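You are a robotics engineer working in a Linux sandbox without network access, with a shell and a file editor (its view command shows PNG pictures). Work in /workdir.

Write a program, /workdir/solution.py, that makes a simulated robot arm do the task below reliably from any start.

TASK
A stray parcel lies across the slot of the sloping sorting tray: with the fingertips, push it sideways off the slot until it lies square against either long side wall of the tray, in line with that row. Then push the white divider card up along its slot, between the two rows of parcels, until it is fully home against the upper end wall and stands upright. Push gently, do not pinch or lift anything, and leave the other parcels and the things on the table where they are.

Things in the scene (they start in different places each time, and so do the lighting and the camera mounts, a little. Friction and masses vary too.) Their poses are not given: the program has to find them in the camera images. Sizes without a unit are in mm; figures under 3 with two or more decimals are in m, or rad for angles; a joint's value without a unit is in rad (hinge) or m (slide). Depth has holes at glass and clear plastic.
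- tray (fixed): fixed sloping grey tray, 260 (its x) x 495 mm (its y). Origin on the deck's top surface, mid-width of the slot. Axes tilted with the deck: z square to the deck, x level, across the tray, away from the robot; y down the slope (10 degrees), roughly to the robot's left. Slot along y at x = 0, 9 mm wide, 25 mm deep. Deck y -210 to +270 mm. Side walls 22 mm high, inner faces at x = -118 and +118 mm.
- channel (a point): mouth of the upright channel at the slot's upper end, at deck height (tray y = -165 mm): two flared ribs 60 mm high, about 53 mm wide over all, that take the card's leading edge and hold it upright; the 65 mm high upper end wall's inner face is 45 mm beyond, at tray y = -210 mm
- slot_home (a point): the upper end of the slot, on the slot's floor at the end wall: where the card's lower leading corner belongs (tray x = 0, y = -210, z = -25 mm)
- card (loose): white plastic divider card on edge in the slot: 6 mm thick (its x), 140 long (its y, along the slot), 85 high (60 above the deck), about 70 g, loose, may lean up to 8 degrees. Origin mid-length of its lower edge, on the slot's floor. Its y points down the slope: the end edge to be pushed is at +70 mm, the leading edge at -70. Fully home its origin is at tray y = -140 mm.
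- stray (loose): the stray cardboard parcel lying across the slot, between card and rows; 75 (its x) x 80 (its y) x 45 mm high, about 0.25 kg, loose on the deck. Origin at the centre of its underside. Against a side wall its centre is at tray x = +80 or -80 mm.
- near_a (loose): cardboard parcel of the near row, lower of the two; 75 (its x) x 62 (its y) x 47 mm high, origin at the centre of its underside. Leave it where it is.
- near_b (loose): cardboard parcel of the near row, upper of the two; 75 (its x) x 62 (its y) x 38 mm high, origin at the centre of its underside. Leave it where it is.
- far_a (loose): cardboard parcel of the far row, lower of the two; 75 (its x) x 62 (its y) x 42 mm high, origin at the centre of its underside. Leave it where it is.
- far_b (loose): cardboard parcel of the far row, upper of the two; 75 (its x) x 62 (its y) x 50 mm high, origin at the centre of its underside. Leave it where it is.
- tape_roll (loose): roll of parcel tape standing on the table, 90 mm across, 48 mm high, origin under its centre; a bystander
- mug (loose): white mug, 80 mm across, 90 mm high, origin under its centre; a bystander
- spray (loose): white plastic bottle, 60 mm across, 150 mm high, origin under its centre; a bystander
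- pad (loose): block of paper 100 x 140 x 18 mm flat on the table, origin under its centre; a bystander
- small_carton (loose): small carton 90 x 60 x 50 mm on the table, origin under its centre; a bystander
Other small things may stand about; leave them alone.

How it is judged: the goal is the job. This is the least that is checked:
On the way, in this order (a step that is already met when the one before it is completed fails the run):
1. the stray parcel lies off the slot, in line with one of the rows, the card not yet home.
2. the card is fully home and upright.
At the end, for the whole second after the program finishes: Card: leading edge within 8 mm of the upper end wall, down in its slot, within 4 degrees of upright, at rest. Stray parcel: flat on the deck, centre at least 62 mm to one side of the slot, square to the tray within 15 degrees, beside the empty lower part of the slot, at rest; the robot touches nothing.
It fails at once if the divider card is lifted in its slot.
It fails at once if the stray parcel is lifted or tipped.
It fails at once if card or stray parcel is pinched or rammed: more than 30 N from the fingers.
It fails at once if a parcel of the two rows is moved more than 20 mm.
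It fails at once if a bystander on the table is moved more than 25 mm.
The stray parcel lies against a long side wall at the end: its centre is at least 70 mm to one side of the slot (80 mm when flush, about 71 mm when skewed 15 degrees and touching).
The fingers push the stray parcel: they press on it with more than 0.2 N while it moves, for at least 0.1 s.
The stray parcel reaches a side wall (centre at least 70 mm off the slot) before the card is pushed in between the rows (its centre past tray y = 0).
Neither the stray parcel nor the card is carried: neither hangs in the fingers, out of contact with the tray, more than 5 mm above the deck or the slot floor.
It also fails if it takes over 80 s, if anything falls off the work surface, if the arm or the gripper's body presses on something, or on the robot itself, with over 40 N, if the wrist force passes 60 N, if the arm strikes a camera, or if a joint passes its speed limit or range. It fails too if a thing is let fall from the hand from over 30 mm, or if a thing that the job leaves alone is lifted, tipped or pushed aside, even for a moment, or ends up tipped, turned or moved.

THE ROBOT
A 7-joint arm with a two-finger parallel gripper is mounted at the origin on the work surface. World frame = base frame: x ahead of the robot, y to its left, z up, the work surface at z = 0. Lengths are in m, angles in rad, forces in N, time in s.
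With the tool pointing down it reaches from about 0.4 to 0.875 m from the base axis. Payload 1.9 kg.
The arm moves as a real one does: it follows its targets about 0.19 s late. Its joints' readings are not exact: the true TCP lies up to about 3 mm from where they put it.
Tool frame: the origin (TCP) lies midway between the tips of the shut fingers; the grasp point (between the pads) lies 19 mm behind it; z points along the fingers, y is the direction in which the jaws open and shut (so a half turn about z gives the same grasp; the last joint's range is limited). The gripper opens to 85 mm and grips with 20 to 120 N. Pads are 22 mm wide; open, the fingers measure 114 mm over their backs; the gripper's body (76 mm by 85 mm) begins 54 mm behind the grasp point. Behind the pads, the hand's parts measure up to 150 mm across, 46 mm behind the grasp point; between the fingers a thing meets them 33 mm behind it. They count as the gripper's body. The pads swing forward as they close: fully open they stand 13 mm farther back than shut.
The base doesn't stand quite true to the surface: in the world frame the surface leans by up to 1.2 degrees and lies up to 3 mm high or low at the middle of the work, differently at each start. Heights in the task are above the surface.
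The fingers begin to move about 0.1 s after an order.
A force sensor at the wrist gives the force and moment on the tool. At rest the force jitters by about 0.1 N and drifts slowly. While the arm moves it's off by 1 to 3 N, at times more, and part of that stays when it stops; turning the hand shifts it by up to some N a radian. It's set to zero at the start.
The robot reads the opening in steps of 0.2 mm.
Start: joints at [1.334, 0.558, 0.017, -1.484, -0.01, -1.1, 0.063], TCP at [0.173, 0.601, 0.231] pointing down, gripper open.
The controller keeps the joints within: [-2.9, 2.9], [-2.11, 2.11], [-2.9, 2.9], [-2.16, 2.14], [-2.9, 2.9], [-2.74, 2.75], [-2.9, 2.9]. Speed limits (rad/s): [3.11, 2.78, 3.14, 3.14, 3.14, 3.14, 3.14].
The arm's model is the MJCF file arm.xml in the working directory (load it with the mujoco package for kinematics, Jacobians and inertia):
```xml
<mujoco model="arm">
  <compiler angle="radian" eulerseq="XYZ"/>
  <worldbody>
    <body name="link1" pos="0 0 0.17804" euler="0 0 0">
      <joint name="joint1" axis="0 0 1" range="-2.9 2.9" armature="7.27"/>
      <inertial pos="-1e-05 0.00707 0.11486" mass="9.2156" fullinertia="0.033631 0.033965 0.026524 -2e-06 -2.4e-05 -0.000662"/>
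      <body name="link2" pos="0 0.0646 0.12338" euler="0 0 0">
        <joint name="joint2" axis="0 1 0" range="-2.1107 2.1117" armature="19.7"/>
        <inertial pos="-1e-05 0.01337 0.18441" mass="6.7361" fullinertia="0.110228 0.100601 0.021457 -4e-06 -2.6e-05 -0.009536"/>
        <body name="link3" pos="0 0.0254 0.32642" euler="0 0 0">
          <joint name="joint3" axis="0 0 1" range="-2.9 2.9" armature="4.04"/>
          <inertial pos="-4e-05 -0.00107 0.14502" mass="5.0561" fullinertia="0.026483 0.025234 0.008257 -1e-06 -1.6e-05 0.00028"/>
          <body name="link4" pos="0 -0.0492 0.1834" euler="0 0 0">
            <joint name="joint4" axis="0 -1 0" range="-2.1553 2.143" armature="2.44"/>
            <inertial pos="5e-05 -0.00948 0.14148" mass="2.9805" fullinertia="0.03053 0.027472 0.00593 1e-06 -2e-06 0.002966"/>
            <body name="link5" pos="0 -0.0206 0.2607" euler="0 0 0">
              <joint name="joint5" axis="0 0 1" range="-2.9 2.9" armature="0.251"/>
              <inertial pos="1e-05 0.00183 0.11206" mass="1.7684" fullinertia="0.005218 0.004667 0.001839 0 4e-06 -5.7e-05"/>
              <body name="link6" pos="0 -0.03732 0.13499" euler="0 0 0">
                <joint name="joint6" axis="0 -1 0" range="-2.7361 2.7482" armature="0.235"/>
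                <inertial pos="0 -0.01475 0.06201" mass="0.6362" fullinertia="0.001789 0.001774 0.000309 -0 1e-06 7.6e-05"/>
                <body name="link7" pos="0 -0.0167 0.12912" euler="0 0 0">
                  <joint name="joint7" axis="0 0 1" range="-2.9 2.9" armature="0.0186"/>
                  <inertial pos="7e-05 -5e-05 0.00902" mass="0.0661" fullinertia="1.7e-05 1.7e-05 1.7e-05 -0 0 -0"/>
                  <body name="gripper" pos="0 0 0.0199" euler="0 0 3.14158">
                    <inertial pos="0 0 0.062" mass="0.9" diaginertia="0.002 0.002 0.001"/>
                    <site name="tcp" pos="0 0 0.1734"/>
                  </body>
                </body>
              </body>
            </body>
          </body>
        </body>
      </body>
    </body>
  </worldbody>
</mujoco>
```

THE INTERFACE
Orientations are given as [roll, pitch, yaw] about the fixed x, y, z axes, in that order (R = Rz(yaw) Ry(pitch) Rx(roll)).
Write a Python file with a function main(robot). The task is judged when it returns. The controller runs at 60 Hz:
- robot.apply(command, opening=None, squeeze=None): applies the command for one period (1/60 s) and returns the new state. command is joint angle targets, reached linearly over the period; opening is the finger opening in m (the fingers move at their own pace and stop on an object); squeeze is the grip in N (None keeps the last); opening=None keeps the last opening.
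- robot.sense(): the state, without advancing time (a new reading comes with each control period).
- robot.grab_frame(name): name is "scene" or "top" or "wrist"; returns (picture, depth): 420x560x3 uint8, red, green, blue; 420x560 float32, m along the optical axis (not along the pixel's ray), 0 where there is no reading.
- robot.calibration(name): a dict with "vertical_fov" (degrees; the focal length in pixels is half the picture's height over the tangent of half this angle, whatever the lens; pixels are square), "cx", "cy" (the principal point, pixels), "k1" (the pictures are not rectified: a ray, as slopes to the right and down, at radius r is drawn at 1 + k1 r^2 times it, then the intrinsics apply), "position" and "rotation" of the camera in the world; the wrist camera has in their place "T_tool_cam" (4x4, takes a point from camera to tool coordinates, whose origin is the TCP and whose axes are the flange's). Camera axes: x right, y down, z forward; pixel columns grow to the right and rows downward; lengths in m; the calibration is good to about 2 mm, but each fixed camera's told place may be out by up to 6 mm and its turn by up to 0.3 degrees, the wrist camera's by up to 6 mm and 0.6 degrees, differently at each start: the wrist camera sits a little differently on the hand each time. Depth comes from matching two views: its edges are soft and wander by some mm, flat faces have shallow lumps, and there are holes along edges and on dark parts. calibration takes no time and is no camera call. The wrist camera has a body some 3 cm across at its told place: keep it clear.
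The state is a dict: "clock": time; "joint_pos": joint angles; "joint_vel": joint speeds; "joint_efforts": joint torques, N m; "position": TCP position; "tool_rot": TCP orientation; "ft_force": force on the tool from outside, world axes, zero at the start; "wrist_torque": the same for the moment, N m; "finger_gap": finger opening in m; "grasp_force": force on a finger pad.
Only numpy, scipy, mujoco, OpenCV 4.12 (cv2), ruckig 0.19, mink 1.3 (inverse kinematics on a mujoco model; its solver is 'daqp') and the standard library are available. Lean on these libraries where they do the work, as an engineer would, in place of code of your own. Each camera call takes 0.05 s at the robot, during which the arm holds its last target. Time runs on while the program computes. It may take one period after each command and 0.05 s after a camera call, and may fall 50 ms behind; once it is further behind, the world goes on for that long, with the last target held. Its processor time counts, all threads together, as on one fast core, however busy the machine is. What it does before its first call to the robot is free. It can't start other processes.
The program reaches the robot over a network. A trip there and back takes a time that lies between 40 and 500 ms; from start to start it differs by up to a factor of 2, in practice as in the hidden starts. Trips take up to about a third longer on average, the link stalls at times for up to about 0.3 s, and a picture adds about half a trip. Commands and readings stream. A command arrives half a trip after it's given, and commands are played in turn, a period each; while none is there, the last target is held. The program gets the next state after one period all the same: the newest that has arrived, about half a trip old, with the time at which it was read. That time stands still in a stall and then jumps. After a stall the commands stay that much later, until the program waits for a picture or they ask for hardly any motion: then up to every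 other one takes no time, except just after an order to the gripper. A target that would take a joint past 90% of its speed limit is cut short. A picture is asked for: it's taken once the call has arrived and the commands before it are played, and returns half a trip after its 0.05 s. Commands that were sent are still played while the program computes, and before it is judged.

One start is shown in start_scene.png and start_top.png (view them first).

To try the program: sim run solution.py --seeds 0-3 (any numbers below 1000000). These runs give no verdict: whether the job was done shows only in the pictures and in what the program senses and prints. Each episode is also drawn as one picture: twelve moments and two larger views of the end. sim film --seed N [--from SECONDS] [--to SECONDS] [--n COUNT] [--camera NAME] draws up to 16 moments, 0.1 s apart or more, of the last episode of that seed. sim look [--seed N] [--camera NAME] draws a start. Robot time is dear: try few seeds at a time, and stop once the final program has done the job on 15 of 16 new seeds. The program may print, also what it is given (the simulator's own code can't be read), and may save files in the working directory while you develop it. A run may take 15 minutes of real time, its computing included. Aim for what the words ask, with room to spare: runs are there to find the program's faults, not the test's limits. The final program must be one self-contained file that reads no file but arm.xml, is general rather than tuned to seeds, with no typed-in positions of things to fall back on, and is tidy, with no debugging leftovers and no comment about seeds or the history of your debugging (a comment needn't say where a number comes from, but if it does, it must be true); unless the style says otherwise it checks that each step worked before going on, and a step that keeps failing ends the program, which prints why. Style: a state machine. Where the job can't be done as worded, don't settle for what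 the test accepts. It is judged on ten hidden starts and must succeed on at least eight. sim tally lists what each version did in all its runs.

View /workdir/start_scene.png

View /workdir/start_top.png

```bash
cd /workdir; ls -la; sim --help; cat arm.xml | head -5; nproc; python -c "import matplotlib; print(matplotlib.__version__)"
```

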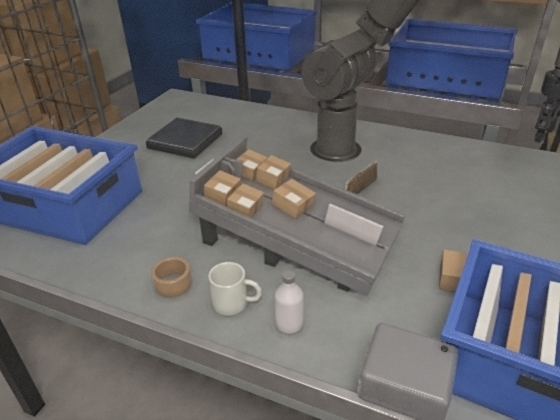

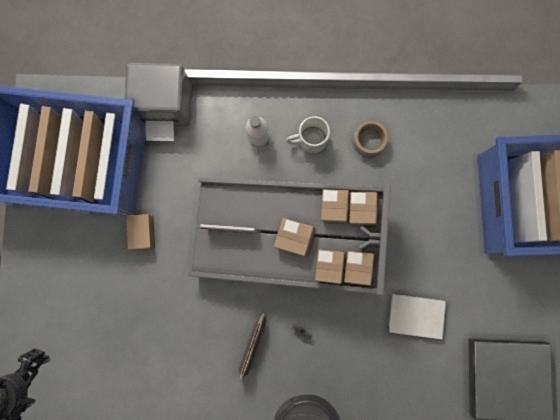

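```text
total 604
drwxr-xr-x  3 agent agent   4096 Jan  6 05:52 .
drwxr-xr-x 23 root  root    4096 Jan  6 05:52 ..
-rw-r--r--  1 agent agent   2421 Jan  1  1970 arm.xml
drwxr-xr-x  2 agent agent   4096 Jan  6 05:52 pics
-rw-r--r--  1 agent agent 315659 Jan  1  1970 start_scene.png
-rw-r--r--  1 agent agent 280772 Jan  1  1970 start_top.png
usage: sim [-h] {run,look,film,tally} ...

positional arguments:
  {run,look,film,tally}

options:
  -h, --help            show this help message and exit
<mujoco model="arm">
  <compiler angle="radian" eulerseq="XYZ"/>
  <worldbody>
    <body name="link1" pos="0 0 0.17804" euler="0 0 0">
      <joint name="joint1" axis="0 0 1" range="-2.9 2.9" armature="7.27"/>
4
Traceback (most recent call last):
  File "<string>", line 1, in <module>
    import matplotlib; print(matplotlib.__version__)
    ^^^^^^^^^^^^^^^^^
ModuleNotFoundError: No module named 'matplotlib'
```

```bash
cd /workdir; for c in run look film tally; do sim $c --help; done; ls pics; pip list 2>/dev/null
```

```text
usage: sim run [-h] [--seeds SEEDS] [--film] program

positional arguments:
  program

options:
  -h, --help     show this help message and exit
  --seeds SEEDS
  --film
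usage: sim look [-h] [--seed SEED] [--camera CAMERA]

options:
  -h, --help       show this help message and exit
  --seed SEED
  --camera CAMERA
usage: sim film [-h] [--seed SEED] [--from START] [--to STOP] [--n N]
                [--camera CAMERA]

options:
  -h, --help       show this help message and exit
  --seed SEED
  --from START
  --to STOP
  --n N
  --camera CAMERA
usage: sim tally [-h] [program]

positional arguments:
  program

options:
  -h, --help  show this help message and exit
```

```bash
cd /workdir; mkdir -p data; cat > grab.py <<'E'
import numpy as np, pickle, time, os
def main(robot):
    d={}
    s=robot.sense(); print(s)
    for n in ("top","scene","wrist"):
        d[n]=[robot.grab_frame(n) for _ in range(3 if n=="top" else 1)]
        d[n+"_cal"]=robot.calibration(n); print(n,d[n+"_cal"], robot.sense()["clock"])
    d["state"]=s
    k=int(time.time()*1000)%100000000
    pickle.dump(d,open(f"data/g{k}_{os.getpid()}.pkl","wb"))
    print(k)
E
sim run grab.py --seeds 0-5; ls data pics
```

```text
seed 0: ran (2.55 s)
  peaks (forces smoothed over 0.04 s; joint_speed as a share of its limit): {'wrist_N': 0.17, 'joint_speed': 0.0}
  printed:
    {'clock': 0.0, 'joint_pos': array([ 1.33419673,  0.5588669 ,  0.01740329, -1.48482678, -0.01020676,
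           -1.09960427,  0.06260572]), 'joint_vel': array([-0.00052501, -0.00252283, -0.00062681, -0.00077906,  0.0014491 ,
            0.00117309, -0.00011221]), 'joint_efforts': array([-7.78252319e-02, -7.69385002e+01, -2.48702665e+00,  1.48810096e+01,
           -7.19962703e-01, -2.63272735e-02,  2.81997854e-02]), 'position': array([0.1724396 , 0.60039658, 0.23041065]), 'tool_rot': array([-3.14155361e+00,  1.62105832e-03,  1.29101070e+00]), 'ft_force': array([0., 0., 0.]), 'wrist_torque': array([-0.00147841, -0.00095629, -0.00222376]), 'grasp_force': 0.0, 'finger_gap': 0.085306}
    top {'vertical_fov': 46.24377653073441, 'cx': 281.8623581153339, 'cy': 215.66922425918372, 'k1': 0.036472678187527204, 'position': array([0.42021835, 0.03755216, 1.32892952]), 'rotation': array([-3.03607601,  0.00935846, -1.57814086])} 0.6583
    scene {'vertical_fov': 46.710193128309065, 'cx': 285.90861008615445, 'cy': 205.84385585968312, 'k1': 0.02216434828415473, 'position': array([1.41661437, 0.42611265, 0.86137617]), 'rotation': array([-2.24749901, -0.01824702,  1.97483086])} 0.9333
    wrist {'vertical_fov': 50.74053547224528, 'cx': 273.6014913700718, 'cy': 206.64423956206906, 'k1': -0.08446709458106623, 'T_tool_cam': array([[-1.82476019e-04, -9.63798099e-01, -2.66633064e-01,
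             6.89145006e-02],
           [ 9.99999658e-01, -3.91008270e-04,  7.29005879e-04,
             5.87166998e-03],
           [-8.06870214e-04, -2.66632840e-01,  9.63797841e-01,
            -1.42467511e-01],
           [ 0.00000000e+00,  0.00000000e+00,  0.00000000e+00,
             1.00000000e+00]])} 1.1667
    14763018
seed 1: ran (2.3 s)
  peaks (forces smoothed over 0.04 s; joint_speed as a share of its limit): {'wrist_N': 0.1, 'joint_speed': 0.0}
  printed:
    {'clock': 0.0, 'joint_pos': array([ 1.33422723,  0.5588653 ,  0.01740255, -1.48483038, -0.01020305,
           -1.09959911,  0.06259851]), 'joint_vel': array([-0.00084281, -0.00019064,  0.00079822,  0.00070131,  0.00013734,
            0.00037867,  0.00019004]), 'joint_efforts': array([-9.03959056e-01, -7.72165238e+01, -2.64216437e+00,  1.98687749e+01,
           -7.24977341e-01,  2.02528962e-02,  2.77314338e-02]), 'position': array([0.17242059, 0.60040179, 0.23041025]), 'tool_rot': array([-3.14155051e+00,  1.61809603e-03,  1.29104613e+00]), 'ft_force': array([0., 0., 0.]), 'wrist_torque': array([ 0.00219443, -0.00502076,  0.00148544]), 'grasp_force': 0.0, 'finger_gap': 0.085306}
    top {'vertical_fov': 46.24377653073441, 'cx': 281.8623581153339, 'cy': 215.66922425918372, 'k1': 0.036472678187527204, 'position': array([0.42371586, 0.06407967, 1.35011842]), 'rotation': array([-3.04455867e+00,  7.21828467e-04, -1.59123119e+00])} 0.5667
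    scene {'vertical_fov': 46.710193128309065, 'cx': 285.90861008615445, 'cy': 205.84385585968312, 'k1': 0.02216434828415473, 'position': array([1.43292479, 0.41289739, 0.80290677]), 'rotation': array([-2.2119798 , -0.01144671,  1.9454375 ])} 0.7583
    wrist {'vertical_fov': 50.74053547224528, 'cx': 273.6014913700718, 'cy': 206.64423956206906, 'k1': -0.08446709458106623, 'T_tool_cam': array([[-1.82476019e-04, -9.63798099e-01, -2.66633064e-01,
             6.89146551e-02],
           [ 9.99999658e-01, -3.91008270e-04,  7.29005879e-04,
             5.87102840e-03],
           [-8.06870214e-04, -2.66632840e-01,  9.63797841e-01,
            -1.42471984e-01],
           [ 0.00000000e+00,  0.00000000e+00,  0.00000000e+00,
             1.00000000e+00]])} 0.9417
    14764151
seed 2: ran (2.46 s)
  peaks (forces smoothed over 0.04 s; joint_speed as a share of its limit): {'wrist_N': 0.04, 'joint_speed': 0.0}
  printed:
    {'clock': 0.0, 'joint_pos': array([ 1.33420081,  0.55889694,  0.01739666, -1.48482039, -0.01021218,
           -1.09959125,  0.06260094]), 'joint_vel': array([ 0.00027267,  0.00022356,  0.00064524, -0.00055884,  0.00015   ,
           -0.00032992,  0.00031172]), 'joint_efforts': array([ 1.21139933e-01, -5.11520104e+01, -2.47550860e+00,  1.95815687e+01,
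           -7.03809894e-01, -3.10224481e-02, -4.93841728e-03]), 'position': array([0.17244332, 0.60040071, 0.23039482]), 'tool_rot': array([-3.14156204e+00,  1.63124491e-03,  1.29101634e+00]), 'ft_force': array([0., 0., 0.]), 'wrist_torque': array([ 0.00055266,  0.00288326, -0.00157033]), 'grasp_force': 0.0, 'finger_gap': 0.085306}
    top {'vertical_fov': 46.24377653073441, 'cx': 281.8623581153339, 'cy': 215.66922425918372, 'k1': 0.036472678187527204, 'position': array([0.40786557, 0.06027944, 1.35404111]), 'rotation': array([-3.02829095, -0.01079137, -1.55872895])} 0.6917
    scene {'vertical_fov': 46.710193128309065, 'cx': 285.90861008615445, 'cy': 205.84385585968312, 'k1': 0.02216434828415473, 'position': array([1.43204548, 0.43151705, 0.84749612]), 'rotation': array([-2.24072938,  0.00751826,  1.97262113])} 0.9
    wrist {'vertical_fov': 50.74053547224528, 'cx': 273.6014913700718, 'cy': 206.64423956206906, 'k1': -0.08446709458106623, 'T_tool_cam': array([[-1.82476019e-04, -9.63798099e-01, -2.66633064e-01,
             6.89098101e-02],
           [ 9.99999658e-01, -3.91008270e-04,  7.29005879e-04,
             5.86153957e-03],
           [-8.06870214e-04, -2.66632840e-01,  9.63797841e-01,
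            -1.42473051e-01],
           [ 0.00000000e+00,  0.00000000e+00,  0.00000000e+00,
             1.00000000e+00]])} 1.1
    14763653
seed 3: ran (2.47 s)
  peaks (forces smoothed over 0.04 s; joint_speed as a share of its limit): {'wrist_N': 0.17, 'joint_speed': 0.0}
  printed:
    {'clock': 0.0, 'joint_pos': array([ 1.33416964,  0.558869  ,  0.01738235, -1.48482723, -0.01020605,
           -1.09959703,  0.06260205]), 'joint_vel': array([ 2.69695927e-04, -1.77595740e-03,  3.67544077e-04, -1.43922401e-03,
            3.40911202e-05, -1.93391657e-04,  2.79845641e-04]), 'joint_efforts': array([ 1.00590326e+00, -7.68787269e+01, -2.12250997e+00,  1.96051019e+01,
           -6.70534174e-01, -4.28774320e-03,  3.41269775e-02]), 'position': array([0.17246712, 0.60038905, 0.23041044]), 'tool_rot': array([-3.14156373e+00,  1.61594734e-03,  1.29096919e+00]), 'ft_force': array([0., 0., 0.]), 'wrist_torque': array([-0.00146049, -0.00203035, -0.00310475]), 'grasp_force': 0.0, 'finger_gap': 0.085306}
    top {'vertical_fov': 46.24377653073441, 'cx': 281.8623581153339, 'cy': 215.66922425918372, 'k1': 0.036472678187527204, 'position': array([0.39988785, 0.05529639, 1.34872781]), 'rotation': array([-3.03911117,  0.01246933, -1.54724204])} 0.65
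    scene {'vertical_fov': 46.710193128309065, 'cx': 285.90861008615445, 'cy': 205.84385585968312, 'k1': 0.02216434828415473, 'position': array([1.41795851, 0.42150127, 0.85922302]), 'rotation': array([-2.25828855,  0.00902811,  1.96734933])} 0.8833
    wrist {'vertical_fov': 50.74053547224528, 'cx': 273.6014913700718, 'cy': 206.64423956206906, 'k1': -0.08446709458106623, 'T_tool_cam': array([[-1.82476019e-04, -9.63798099e-01, -2.66633064e-01,
             6.89130488e-02],
           [ 9.99999658e-01, -3.91008270e-04,  7.29005879e-04,
             5.86817116e-03],
           [-8.06870214e-04, -2.66632840e-01,  9.63797841e-01,
            -1.42470838e-01],
           [ 0.00000000e+00,  0.00000000e+00,  0.00000000e+00,
             1.00000000e+00]])} 1.1083
    14765039
seed 4: ran (2.59 s)
  peaks (forces smoothed over 0.04 s; joint_speed as a share of its limit): {'wrist_N': 0.02, 'joint_speed': 0.0}
  printed:
    {'clock': 0.0, 'joint_pos': array([ 1.33422019,  0.55887293,  0.01739983, -1.48482486, -0.01020334,
           -1.09960146,  0.06259413]), 'joint_vel': array([-0.00018754, -0.00030344, -0.00037839,  0.00045619,  0.00010116,
           -0.00110448,  0.00035408]), 'joint_efforts': array([-6.60626653e-01, -5.02018435e+01, -2.58610007e+00,  1.98546332e+01,
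           -7.48612208e-01,  5.50603992e-02, -1.23407239e-02]), 'position': array([0.17242667, 0.60040137, 0.23040761]), 'tool_rot': array([-3.14155235e+00,  1.62247834e-03,  1.29104125e+00]), 'ft_force': array([0., 0., 0.]), 'wrist_torque': array([ 0.00576682, -0.00414197,  0.0061929 ]), 'grasp_force': 0.0, 'finger_gap': 0.085306}
    top {'vertical_fov': 46.24377653073441, 'cx': 281.8623581153339, 'cy': 215.66922425918372, 'k1': 0.036472678187527204, 'position': array([0.41979758, 0.05504236, 1.35371703]), 'rotation': array([-3.03470374,  0.01205648, -1.55770174])} 0.725
    scene {'vertical_fov': 46.710193128309065, 'cx': 285.90861008615445, 'cy': 205.84385585968312, 'k1': 0.02216434828415473, 'position': array([1.4413576 , 0.45434617, 0.83310471]), 'rotation': array([-2.2030923 ,  0.00672439,  1.95499177])} 0.975
    wrist {'vertical_fov': 50.74053547224528, 'cx': 273.6014913700718, 'cy': 206.64423956206906, 'k1': -0.08446709458106623, 'T_tool_cam': array([[-1.82476019e-04, -9.63798099e-01, -2.66633064e-01,
             6.89163546e-02],
           [ 9.99999658e-01, -3.91008270e-04,  7.29005879e-04,
             5.87418332e-03],
           [-8.06870214e-04, -2.66632840e-01,  9.63797841e-01,
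            -1.42472659e-01],
           [ 0.00000000e+00,  0.00000000e+00,  0.00000000e+00,
             1.00000000e+00]])} 1.225
    14776236
seed 5: ran (3.13 s)
  peaks (forces smoothed over 0.04 s; joint_speed as a share of its limit): {'wrist_N': 0.02, 'joint_speed': 0.0}
  printed:
    {'clock': 0.0, 'joint_pos': array([ 1.33420374,  0.55889622,  0.01739784, -1.48482565, -0.01020573,
           -1.09960083,  0.06259304]), 'joint_vel': array([-0.00034675, -0.00055308,  0.0003816 , -0.00024817,  0.00020692,
            0.00031345, -0.00027525]), 'joint_efforts': array([-6.89604021e-02, -5.12943172e+01, -2.53132967e+00,  1.95084727e+01,
           -7.32264668e-01, -4.40292568e-02,  4.07151031e-02]), 'position': array([0.17243785, 0.6003962 , 0.23039304]), 'tool_rot': array([-3.14155655e+00,  1.64571817e-03,  1.29102527e+00]), 'ft_force': array([0., 0., 0.]), 'wrist_torque': array([-0.00048736,  0.00130452,  0.00209115]), 'grasp_force': 0.0, 'finger_gap': 0.085306}
    top {'vertical_fov': 46.24377653073441, 'cx': 281.8623581153339, 'cy': 215.66922425918372, 'k1': 0.036472678187527204, 'position': array([0.41362808, 0.05085916, 1.33706445]), 'rotation': array([-3.04118993e+00,  1.54125591e-03, -1.58689656e+00])} 1.0917
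    scene {'vertical_fov': 46.710193128309065, 'cx': 285.90861008615445, 'cy': 205.84385585968312, 'k1': 0.02216434828415473, 'position': array([1.423061  , 0.40823993, 0.84716978]), 'rotation': array([-2.23967182, -0.03265625,  1.9888875 ])} 1.4167
    wrist {'vertical_fov': 50.74053547224528, 'cx': 273.6014913700718, 'cy': 206.64423956206906, 'k1': -0.08446709458106623, 'T_tool_cam': array([[-1.82476019e-04, -9.63798099e-01, -2.66633064e-01,
             6.89095474e-02],
           [ 9.99999658e-01, -3.91008270e-04,  7.29005879e-04,
             5.86156655e-03],
           [-8.06870214e-04, -2.66632840e-01,  9.63797841e-01,
            -1.42470475e-01],
           [ 0.00000000e+00,  0.00000000e+00,  0.00000000e+00,
             1.00000000e+00]])} 1.7333
    14778701
6 run
data:
g14763018_941.pkl
g14763653_946.pkl
g14764151_943.pkl
g14765039_945.pkl
g14776236_1798.pkl
g14778701_1801.pkl

pics:
```

```bash
cd /workdir; cd data; mv g14763018* s0.pkl; mv g14764151* s1.pkl; mv g14763653* s2.pkl; mv g14765039* s3.pkl; mv g14776236* s4.pkl; mv g14778701* s5.pkl; cd ..
cat > v1.py <<'E'
import pickle,numpy as np,cv2
from scipy.spatial.transform import Rotation as Ro
def cloud(dep,c):
    f=210/np.tan(np.radians(c['vertical_fov'])/2)
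    v,u=np.mgrid[:420,:560]
    xd=(u-c['cx'])/f; yd=(v-c['cy'])/f
    x,y=xd.copy(),yd.copy()
    for _ in range(6):
        k=1+c['k1']*(x*x+y*y); x=xd/k;y=yd/k
    P=np.dstack([x*dep,y*dep,dep])
    return P@Ro.from_euler('xyz',c['rotation']).as_matrix().T+c['position']
if __name__=="__main__":
  rows=[]
  for i in range(6):
    d=pickle.load(open(f'data/s{i}.pkl','rb'))
    im,dep=d['top'][0]
    P=cloud(dep,d['top_cal'])
    h=cv2.applyColorMap(np.clip(P[...,2]/0.22*255,0,255).astype(np.uint8),cv2.COLORMAP_TURBO); h[dep==0]=0
    sl=np.s_[130:340,140:440]
    rows.append(cv2.resize(np.hstack([im[...,::-1][sl],h[sl]]),None,fx=1.6,fy=1.6,interpolation=cv2.INTER_NEAREST))
    print(np.std(d['top'][0][1][200:220,220:260]-d['top'][1][1][200:220,220:260]))
  cv2.imwrite('pics/a.png',np.vstack([np.hstack(rows[i:i+2]) for i in (0,2,4)]))
E
python v1.py
```

View /workdir/pics/a.png

```text
0.40171966
0.11193047
0.26073217
0.15896343
0.32462865
0.26801893
```

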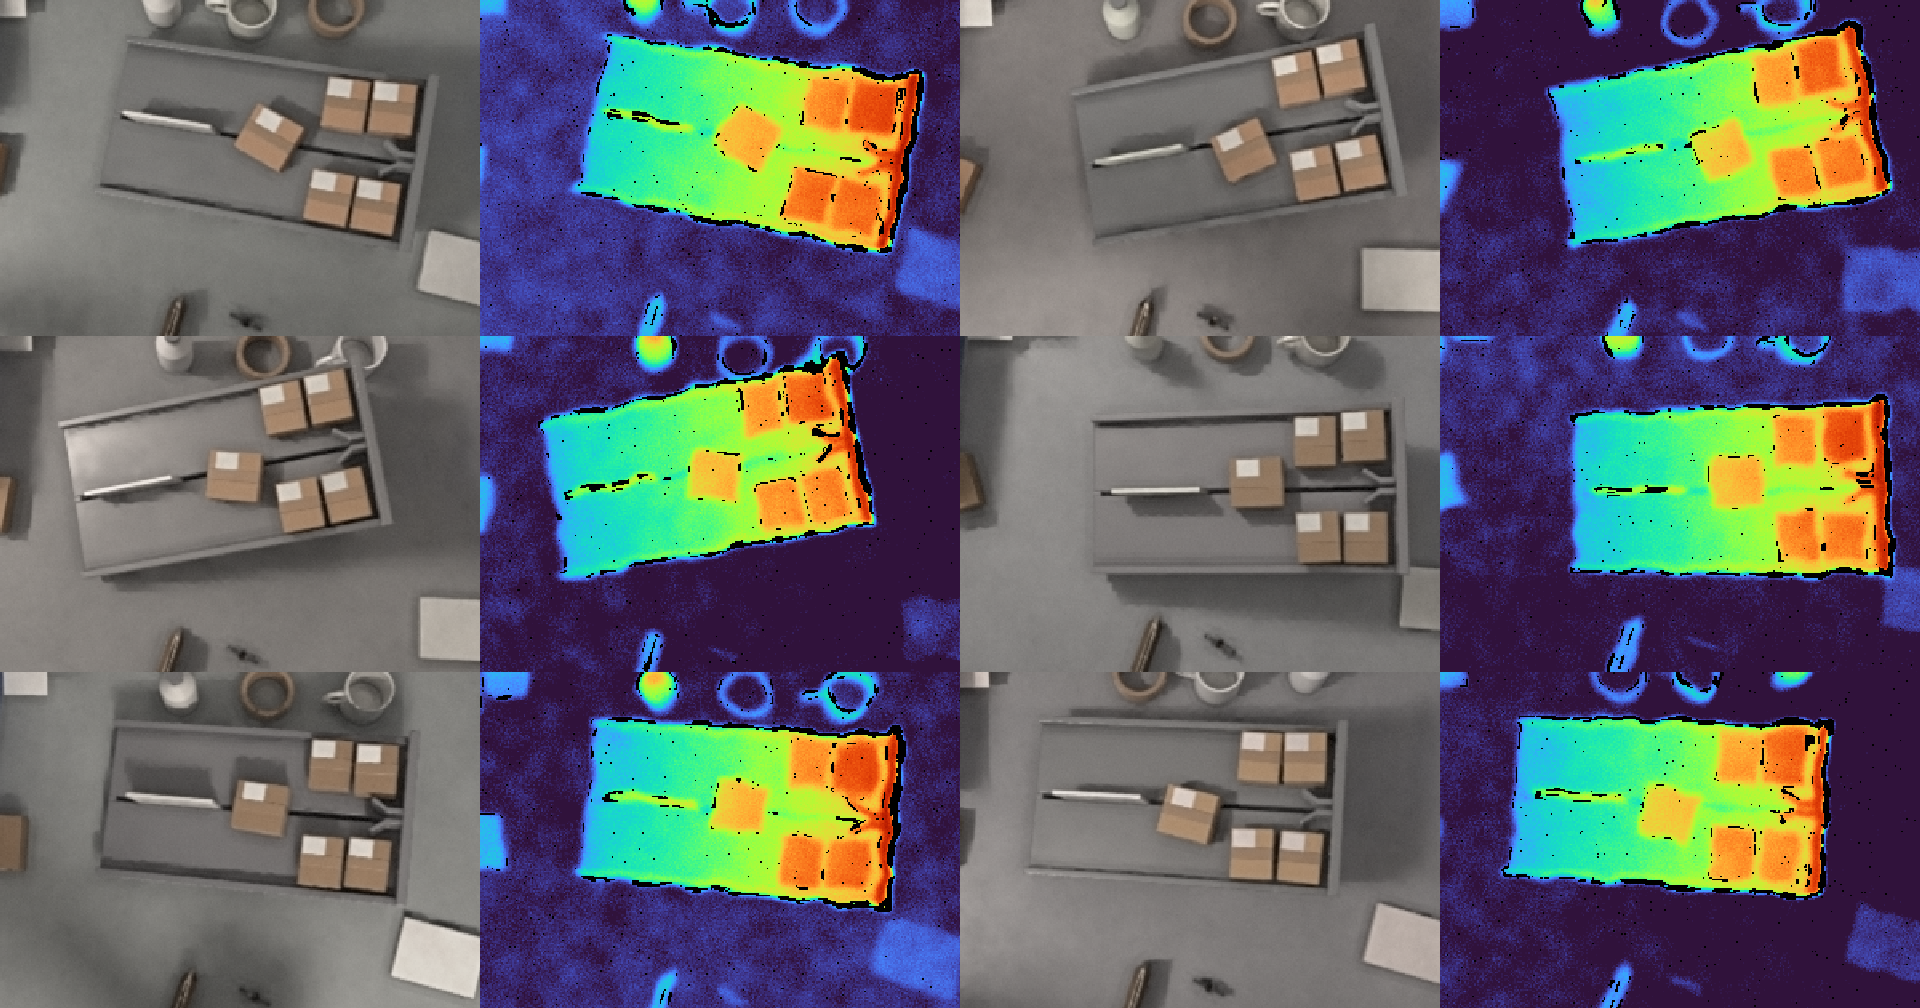

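```bash
cd /workdir; cat > v2.py <<'E'
from v1 import *
d=pickle.load(open('data/s0.pkl','rb'))
im,dep=d['wrist'][0]
h=cv2.applyColorMap(np.clip(dep/0.5*255,0,255).astype(np.uint8),cv2.COLORMAP_TURBO); h[dep==0]=0
im2,dep2=d['scene'][0]
cv2.imwrite('pics/a.png',np.vstack([np.hstack([im[...,::-1],h]),np.hstack([cv2.resize(im2[110:320,160:440,::-1],None,fx=2,fy=2),d['top'][0][0][...,::-1]])]))
print(dep[dep>0].min())
for i in range(6):
    d=pickle.load(open(f'data/s{i}.pkl','rb'))
    im,dep=d['top'][0]
    P=cloud(dep,d['top_cal'])
    m=(dep>0)&(P[...,2]>0.045)&(P[...,2]<0.25)&(abs(P[...,1])<0.3)&(P[...,0]>0.35)&(P[...,0]<0.78)
    print(P[m].mean(0), np.percentile(P[m],[1,99],axis=0).round(3).tolist())
E
python v2.py
```

View /workdir/pics/a.png

```text
0.07066314
[ 0.55045847 -0.0107982   0.11675979] [[0.394, -0.244, 0.052], [0.768, 0.234, 0.197]]
[ 0.54720699 -0.01373158  0.109218  ] [[0.397, -0.245, 0.049], [0.756, 0.227, 0.19]]
[0.5601902  0.05371374 0.10910163] [[0.403, -0.181, 0.051], [0.759, 0.29, 0.19]]
[ 0.51218461 -0.02087203  0.11229656] [[0.377, -0.243, 0.051], [0.756, 0.219, 0.195]]
[0.5606102  0.02262224 0.11278048] [[0.42, -0.201, 0.05], [0.758, 0.264, 0.194]]
[0.55354602 0.04470479 0.10825815] [[0.415, -0.178, 0.051], [0.765, 0.291, 0.186]]
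```

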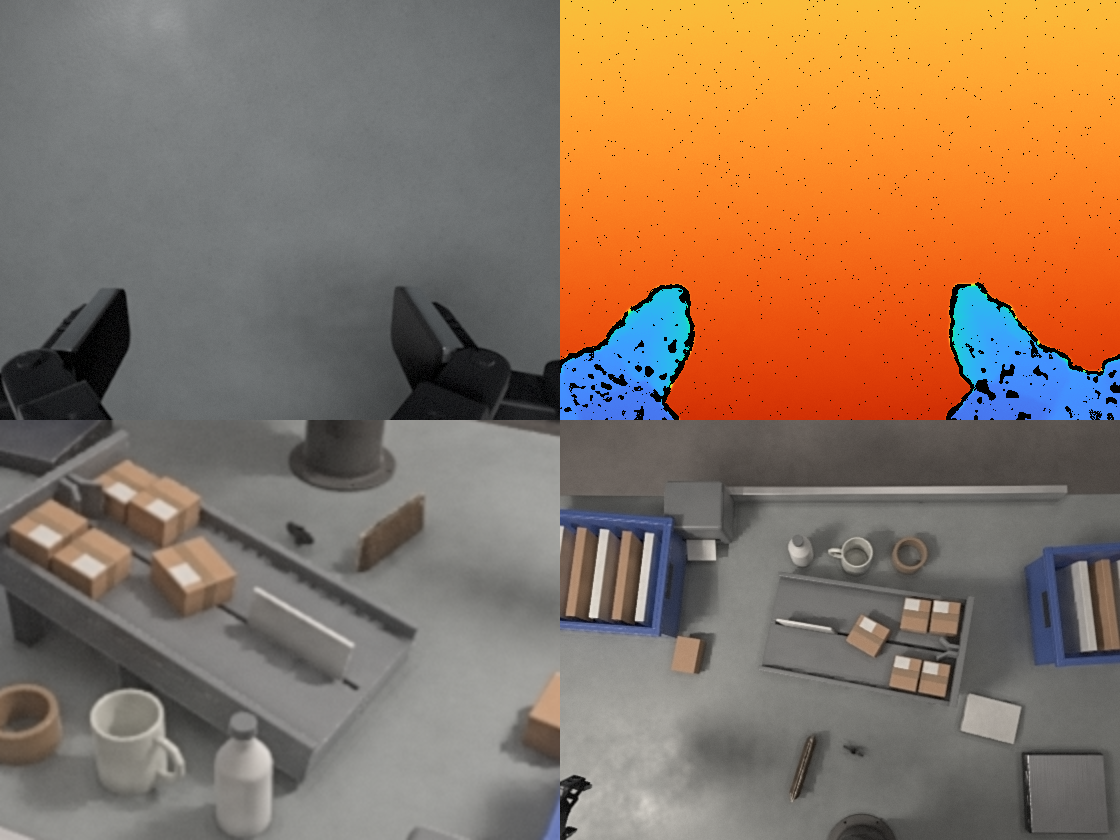

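```bash
cd /workdir; cat > base.py <<'E'
import cv2
import mink
import mujoco
import numpy as np
from ruckig import InputParameter, Ruckig, Trajectory
from scipy import ndimage
from scipy.optimize import least_squares
from scipy.spatial.transform import Rotation

cv2.setNumThreads(1)
DT = 1 / 60

def pose(rot, pos):
    T = np.eye(4); T[:3, :3], T[:3, 3] = rot, pos
    return T
def rpy(a): return Rotation.from_euler("xyz", a).as_matrix()
def transform(T, p): return np.asarray(p) @ T[:3, :3].T + T[:3, 3]
def unit(v): return v / np.linalg.norm(v)

class Lens:
    def __init__(self, cal, shape=(420, 560)):
        self.f = shape[0] / 2 / np.tan(np.radians(cal["vertical_fov"]) / 2)
        self.c = np.array([cal["cx"], cal["cy"]]); self.k1 = cal["k1"]
        self.K = np.array([[self.f,0,self.c[0]],[0,self.f,self.c[1]],[0,0,1]])
        v, u = np.mgrid[:shape[0], :shape[1]]
        self.grid = self.rays(np.dstack([u, v])).astype(np.float32)
    def rays(self, px):
        d = (np.asarray(px, float) - self.c) / self.f
        s = d
        for _ in range(6):
            s = d / (1 + self.k1 * np.sum(s * s, -1, keepdims=True))
        return np.concatenate([s, np.ones_like(s[..., :1])], -1)
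    def project(self, p):
        s = p[..., :2] / p[..., 2:]
        return self.c + self.f * s * (1 + self.k1 * np.minimum(np.sum(s * s, -1, keepdims=True),1.5))

def fit_plane(p):
    c = p.mean(0); n = np.linalg.svd(p - c, full_matrices=False)[2][2]
    return c, n * np.sign(n[2])

def rough_tray(P, valid):
    r = np.hypot(P[..., 0], P[..., 1])
    zone = valid & (r > 0.3) & (r < 0.9) & (P[..., 0] > 0.25) & (abs(P[..., 1]) < 0.45) & (P[..., 2] > 0.03) & (P[..., 2] < 0.25)
    pts = P[zone][::7]
    rng = np.random.default_rng(0)
    tri = pts[rng.integers(len(pts), size=(1500, 3))]
    n = np.cross(tri[:, 1] - tri[:, 0], tri[:, 2] - tri[:, 0])
    n *= (np.sign(n[:, 2]) / (np.linalg.norm(n, axis=1) + 1e-12))[:, None]
    ok = (abs(np.arccos(np.clip(n[:, 2],-1,1)) - np.radians(10)) < np.radians(4)) & (n[:, 1] > abs(n[:, 0]))
    n, c = n[ok], tri[ok, 0]
    best = np.argmax((abs(pts @ n.T - np.sum(n * c, 1)) < 0.005).sum(0))
    c, n = c[best], n[best]
    for _ in range(3):
        deck = (zone & (abs((P - c) @ n) < 0.008)).astype(np.uint8)
        deck = cv2.morphologyEx(cv2.medianBlur(deck,3), cv2.MORPH_OPEN, np.ones((5, 5), np.uint8))
        lab, k = ndimage.label(cv2.dilate(deck,np.ones((7,7),np.uint8)))
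        deck = zone & (deck>0) & (lab == 1 + np.argmax(np.bincount(lab.ravel())[1:]))
        c, n = fit_plane(P[deck][::3])
    x = unit(np.cross([0, 1, 0], n)); B = np.column_stack([x, np.cross(n, x), n])
    q = (P[deck] - c) @ B
    angles = np.radians(np.arange(-40, 40, 0.5))
    w = [np.ptp(np.percentile(q[::2, :2] @ [np.cos(a), np.sin(a)], [1, 99])) for a in angles]
    B = B @ rpy([0, 0, angles[np.argmin(w)]])
    q = (P[deck] - c) @ B
    lo, hi = np.percentile(q, [0.5, 99.5], axis=0)
    return pose(B, c + B @ [(lo[0] + hi[0]) / 2, hi[1] - 0.270, 0]), hi-lo

class Arm:
    def __init__(self):
        self.model = mujoco.MjModel.from_xml_path("arm.xml")
        self.config = mink.Configuration(self.model)
        self.tcp = mink.FrameTask("tcp", "site", position_cost=1.0, orientation_cost=0.5)
        self.posture = mink.PostureTask(self.model, cost=[0, 0, 0.02, 0, 0, 0, 0])
        self.posture.set_target(np.zeros(7))
        self.limits = [mink.ConfigurationLimit(self.model)]
    def fk(self, q):
        self.config.update(q)
        return self.config.get_transform_frame_to_world("tcp", "site").as_matrix()
    def ik(self, T, q, steps=3):
        self.config.update(q)
        self.tcp.set_target(mink.SE3.from_matrix(T))
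        for _ in range(steps):
            v = mink.solve_ik(self.config, [self.tcp, self.posture], 1.0, "daqp", damping=1e-6, limits=self.limits)
            self.config.integrate_inplace(v*min(1,0.3/(abs(v).max()+1e-9)), 1.0)
        return self.config.q.copy()

def profile(start, goal, vel, acc):
    n = len(start)
    inp = InputParameter(n)
    inp.current_position, inp.target_position = list(start), list(goal)
    inp.max_velocity, inp.max_acceleration, inp.max_jerk = [vel] * n, [acc] * n, [acc * 8] * n
    traj = Trajectory(n)
    Ruckig(n).calculate(inp, traj)
    return np.array([traj.at_time(min(t, traj.duration))[0] for t in np.arange(DT, traj.duration + DT, DT)])

def tool(tray, pos, yaw):
    return tray @ pose(rpy([np.pi, 0, yaw]), pos)
E
cat > t1.py <<'E'
from base import *
import pickle,time
A=Arm()
for i in range(6):
    d=pickle.load(open(f'data/s{i}.pkl','rb')); c=d['top_cal']; L=Lens(c)
    dep=d['top'][0][1]
    t=time.time()
    P=transform(pose(rpy(c['rotation']),c['position']),L.grid*dep[...,None])
    T,w=rough_tray(P,dep>0)
    print(T[:3,3].round(3),np.degrees(Rotation.from_matrix(T[:3,:3]).as_euler('xyz')).round(1),w.round(3),time.time()-t)
    q0=d['state']['joint_pos']
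    for p,y in [([-.03,0.03,.25],0),([-.03,0.03,.15],0),([-.08,0,.012],0),([0,.27,.012],-np.pi/2),([0,-.06,.012],-np.pi/2),([0,-.06,.16],-np.pi/2)]:
        G=tool(T,p,y); t=time.time(); q=A.ik(G,q0,30); 
        if i in(0,3): print('   ',q.round(2),np.abs(A.fk(q)-G).max().round(5),time.time()-t)
E
python t1.py
```

```text
[ 0.541 -0.032  0.109] [ -9.6   0.  -11.8] [0.237 0.417 0.018] 0.09928584098815918
    [ 0.24  0.33  0.   -1.55 -0.16 -1.33  0.49] 0.0 0.01034998893737793
    [ 0.21  0.4  -0.   -1.73 -0.17 -1.09  0.5 ] 0.0 0.009448528289794922
    [ 0.15  0.48  0.   -2.05 -0.25 -0.69  0.55] 0.0 0.009105920791625977
    [ 0.49  0.81 -0.   -1.49 -0.16 -0.95  2.36] 0.0 0.009170293807983398
    [-0.01  0.55 -0.   -1.86 -0.24 -0.78  1.94] 0.0 0.00901031494140625
    [ 0.04  0.39  0.   -1.68 -0.18 -1.12  1.9 ] 0.0 0.009551286697387695
[ 0.545 -0.033  0.101] [-10.2   1.5   7.9] [0.234 0.456 0.019] 0.08431291580200195
[0.562 0.032 0.101] [-9.3 -0.5 11.4] [0.235 0.417 0.018] 0.09539008140563965
[ 0.505 -0.042  0.104] [-10.1  -1.5   1. ] [0.234 0.456 0.018] 0.09605073928833008
    [ 0.26  0.19 -0.   -1.77 -0.19 -1.2   0.32] 0.0 0.009530067443847656
    [ 0.22  0.28 -0.   -1.93 -0.22 -0.95  0.34] 0.0 0.009389877319335938
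    [ 0.28  0.47 -0.21 -2.16 -0.17 -0.52  0.22] 0.00104 0.009828329086303711
    [ 0.58  0.68  0.   -1.83 -0.25 -0.72  2.33] 0.0 0.011000394821166992
    [-0.02  0.5   0.   -1.99 -0.3  -0.64  1.77] 0.0 0.009248495101928711
    [ 0.03  0.3  -0.   -1.83 -0.21 -1.    1.7 ] 0.0 0.010011911392211914
[0.55  0.004 0.104] [-10.5   0.9  -6.4] [0.239 0.416 0.019] 0.11947822570800781
[0.551 0.03  0.098] [-9.1  0.5 -3.5] [0.234 0.415 0.018] 0.09129571914672852
```

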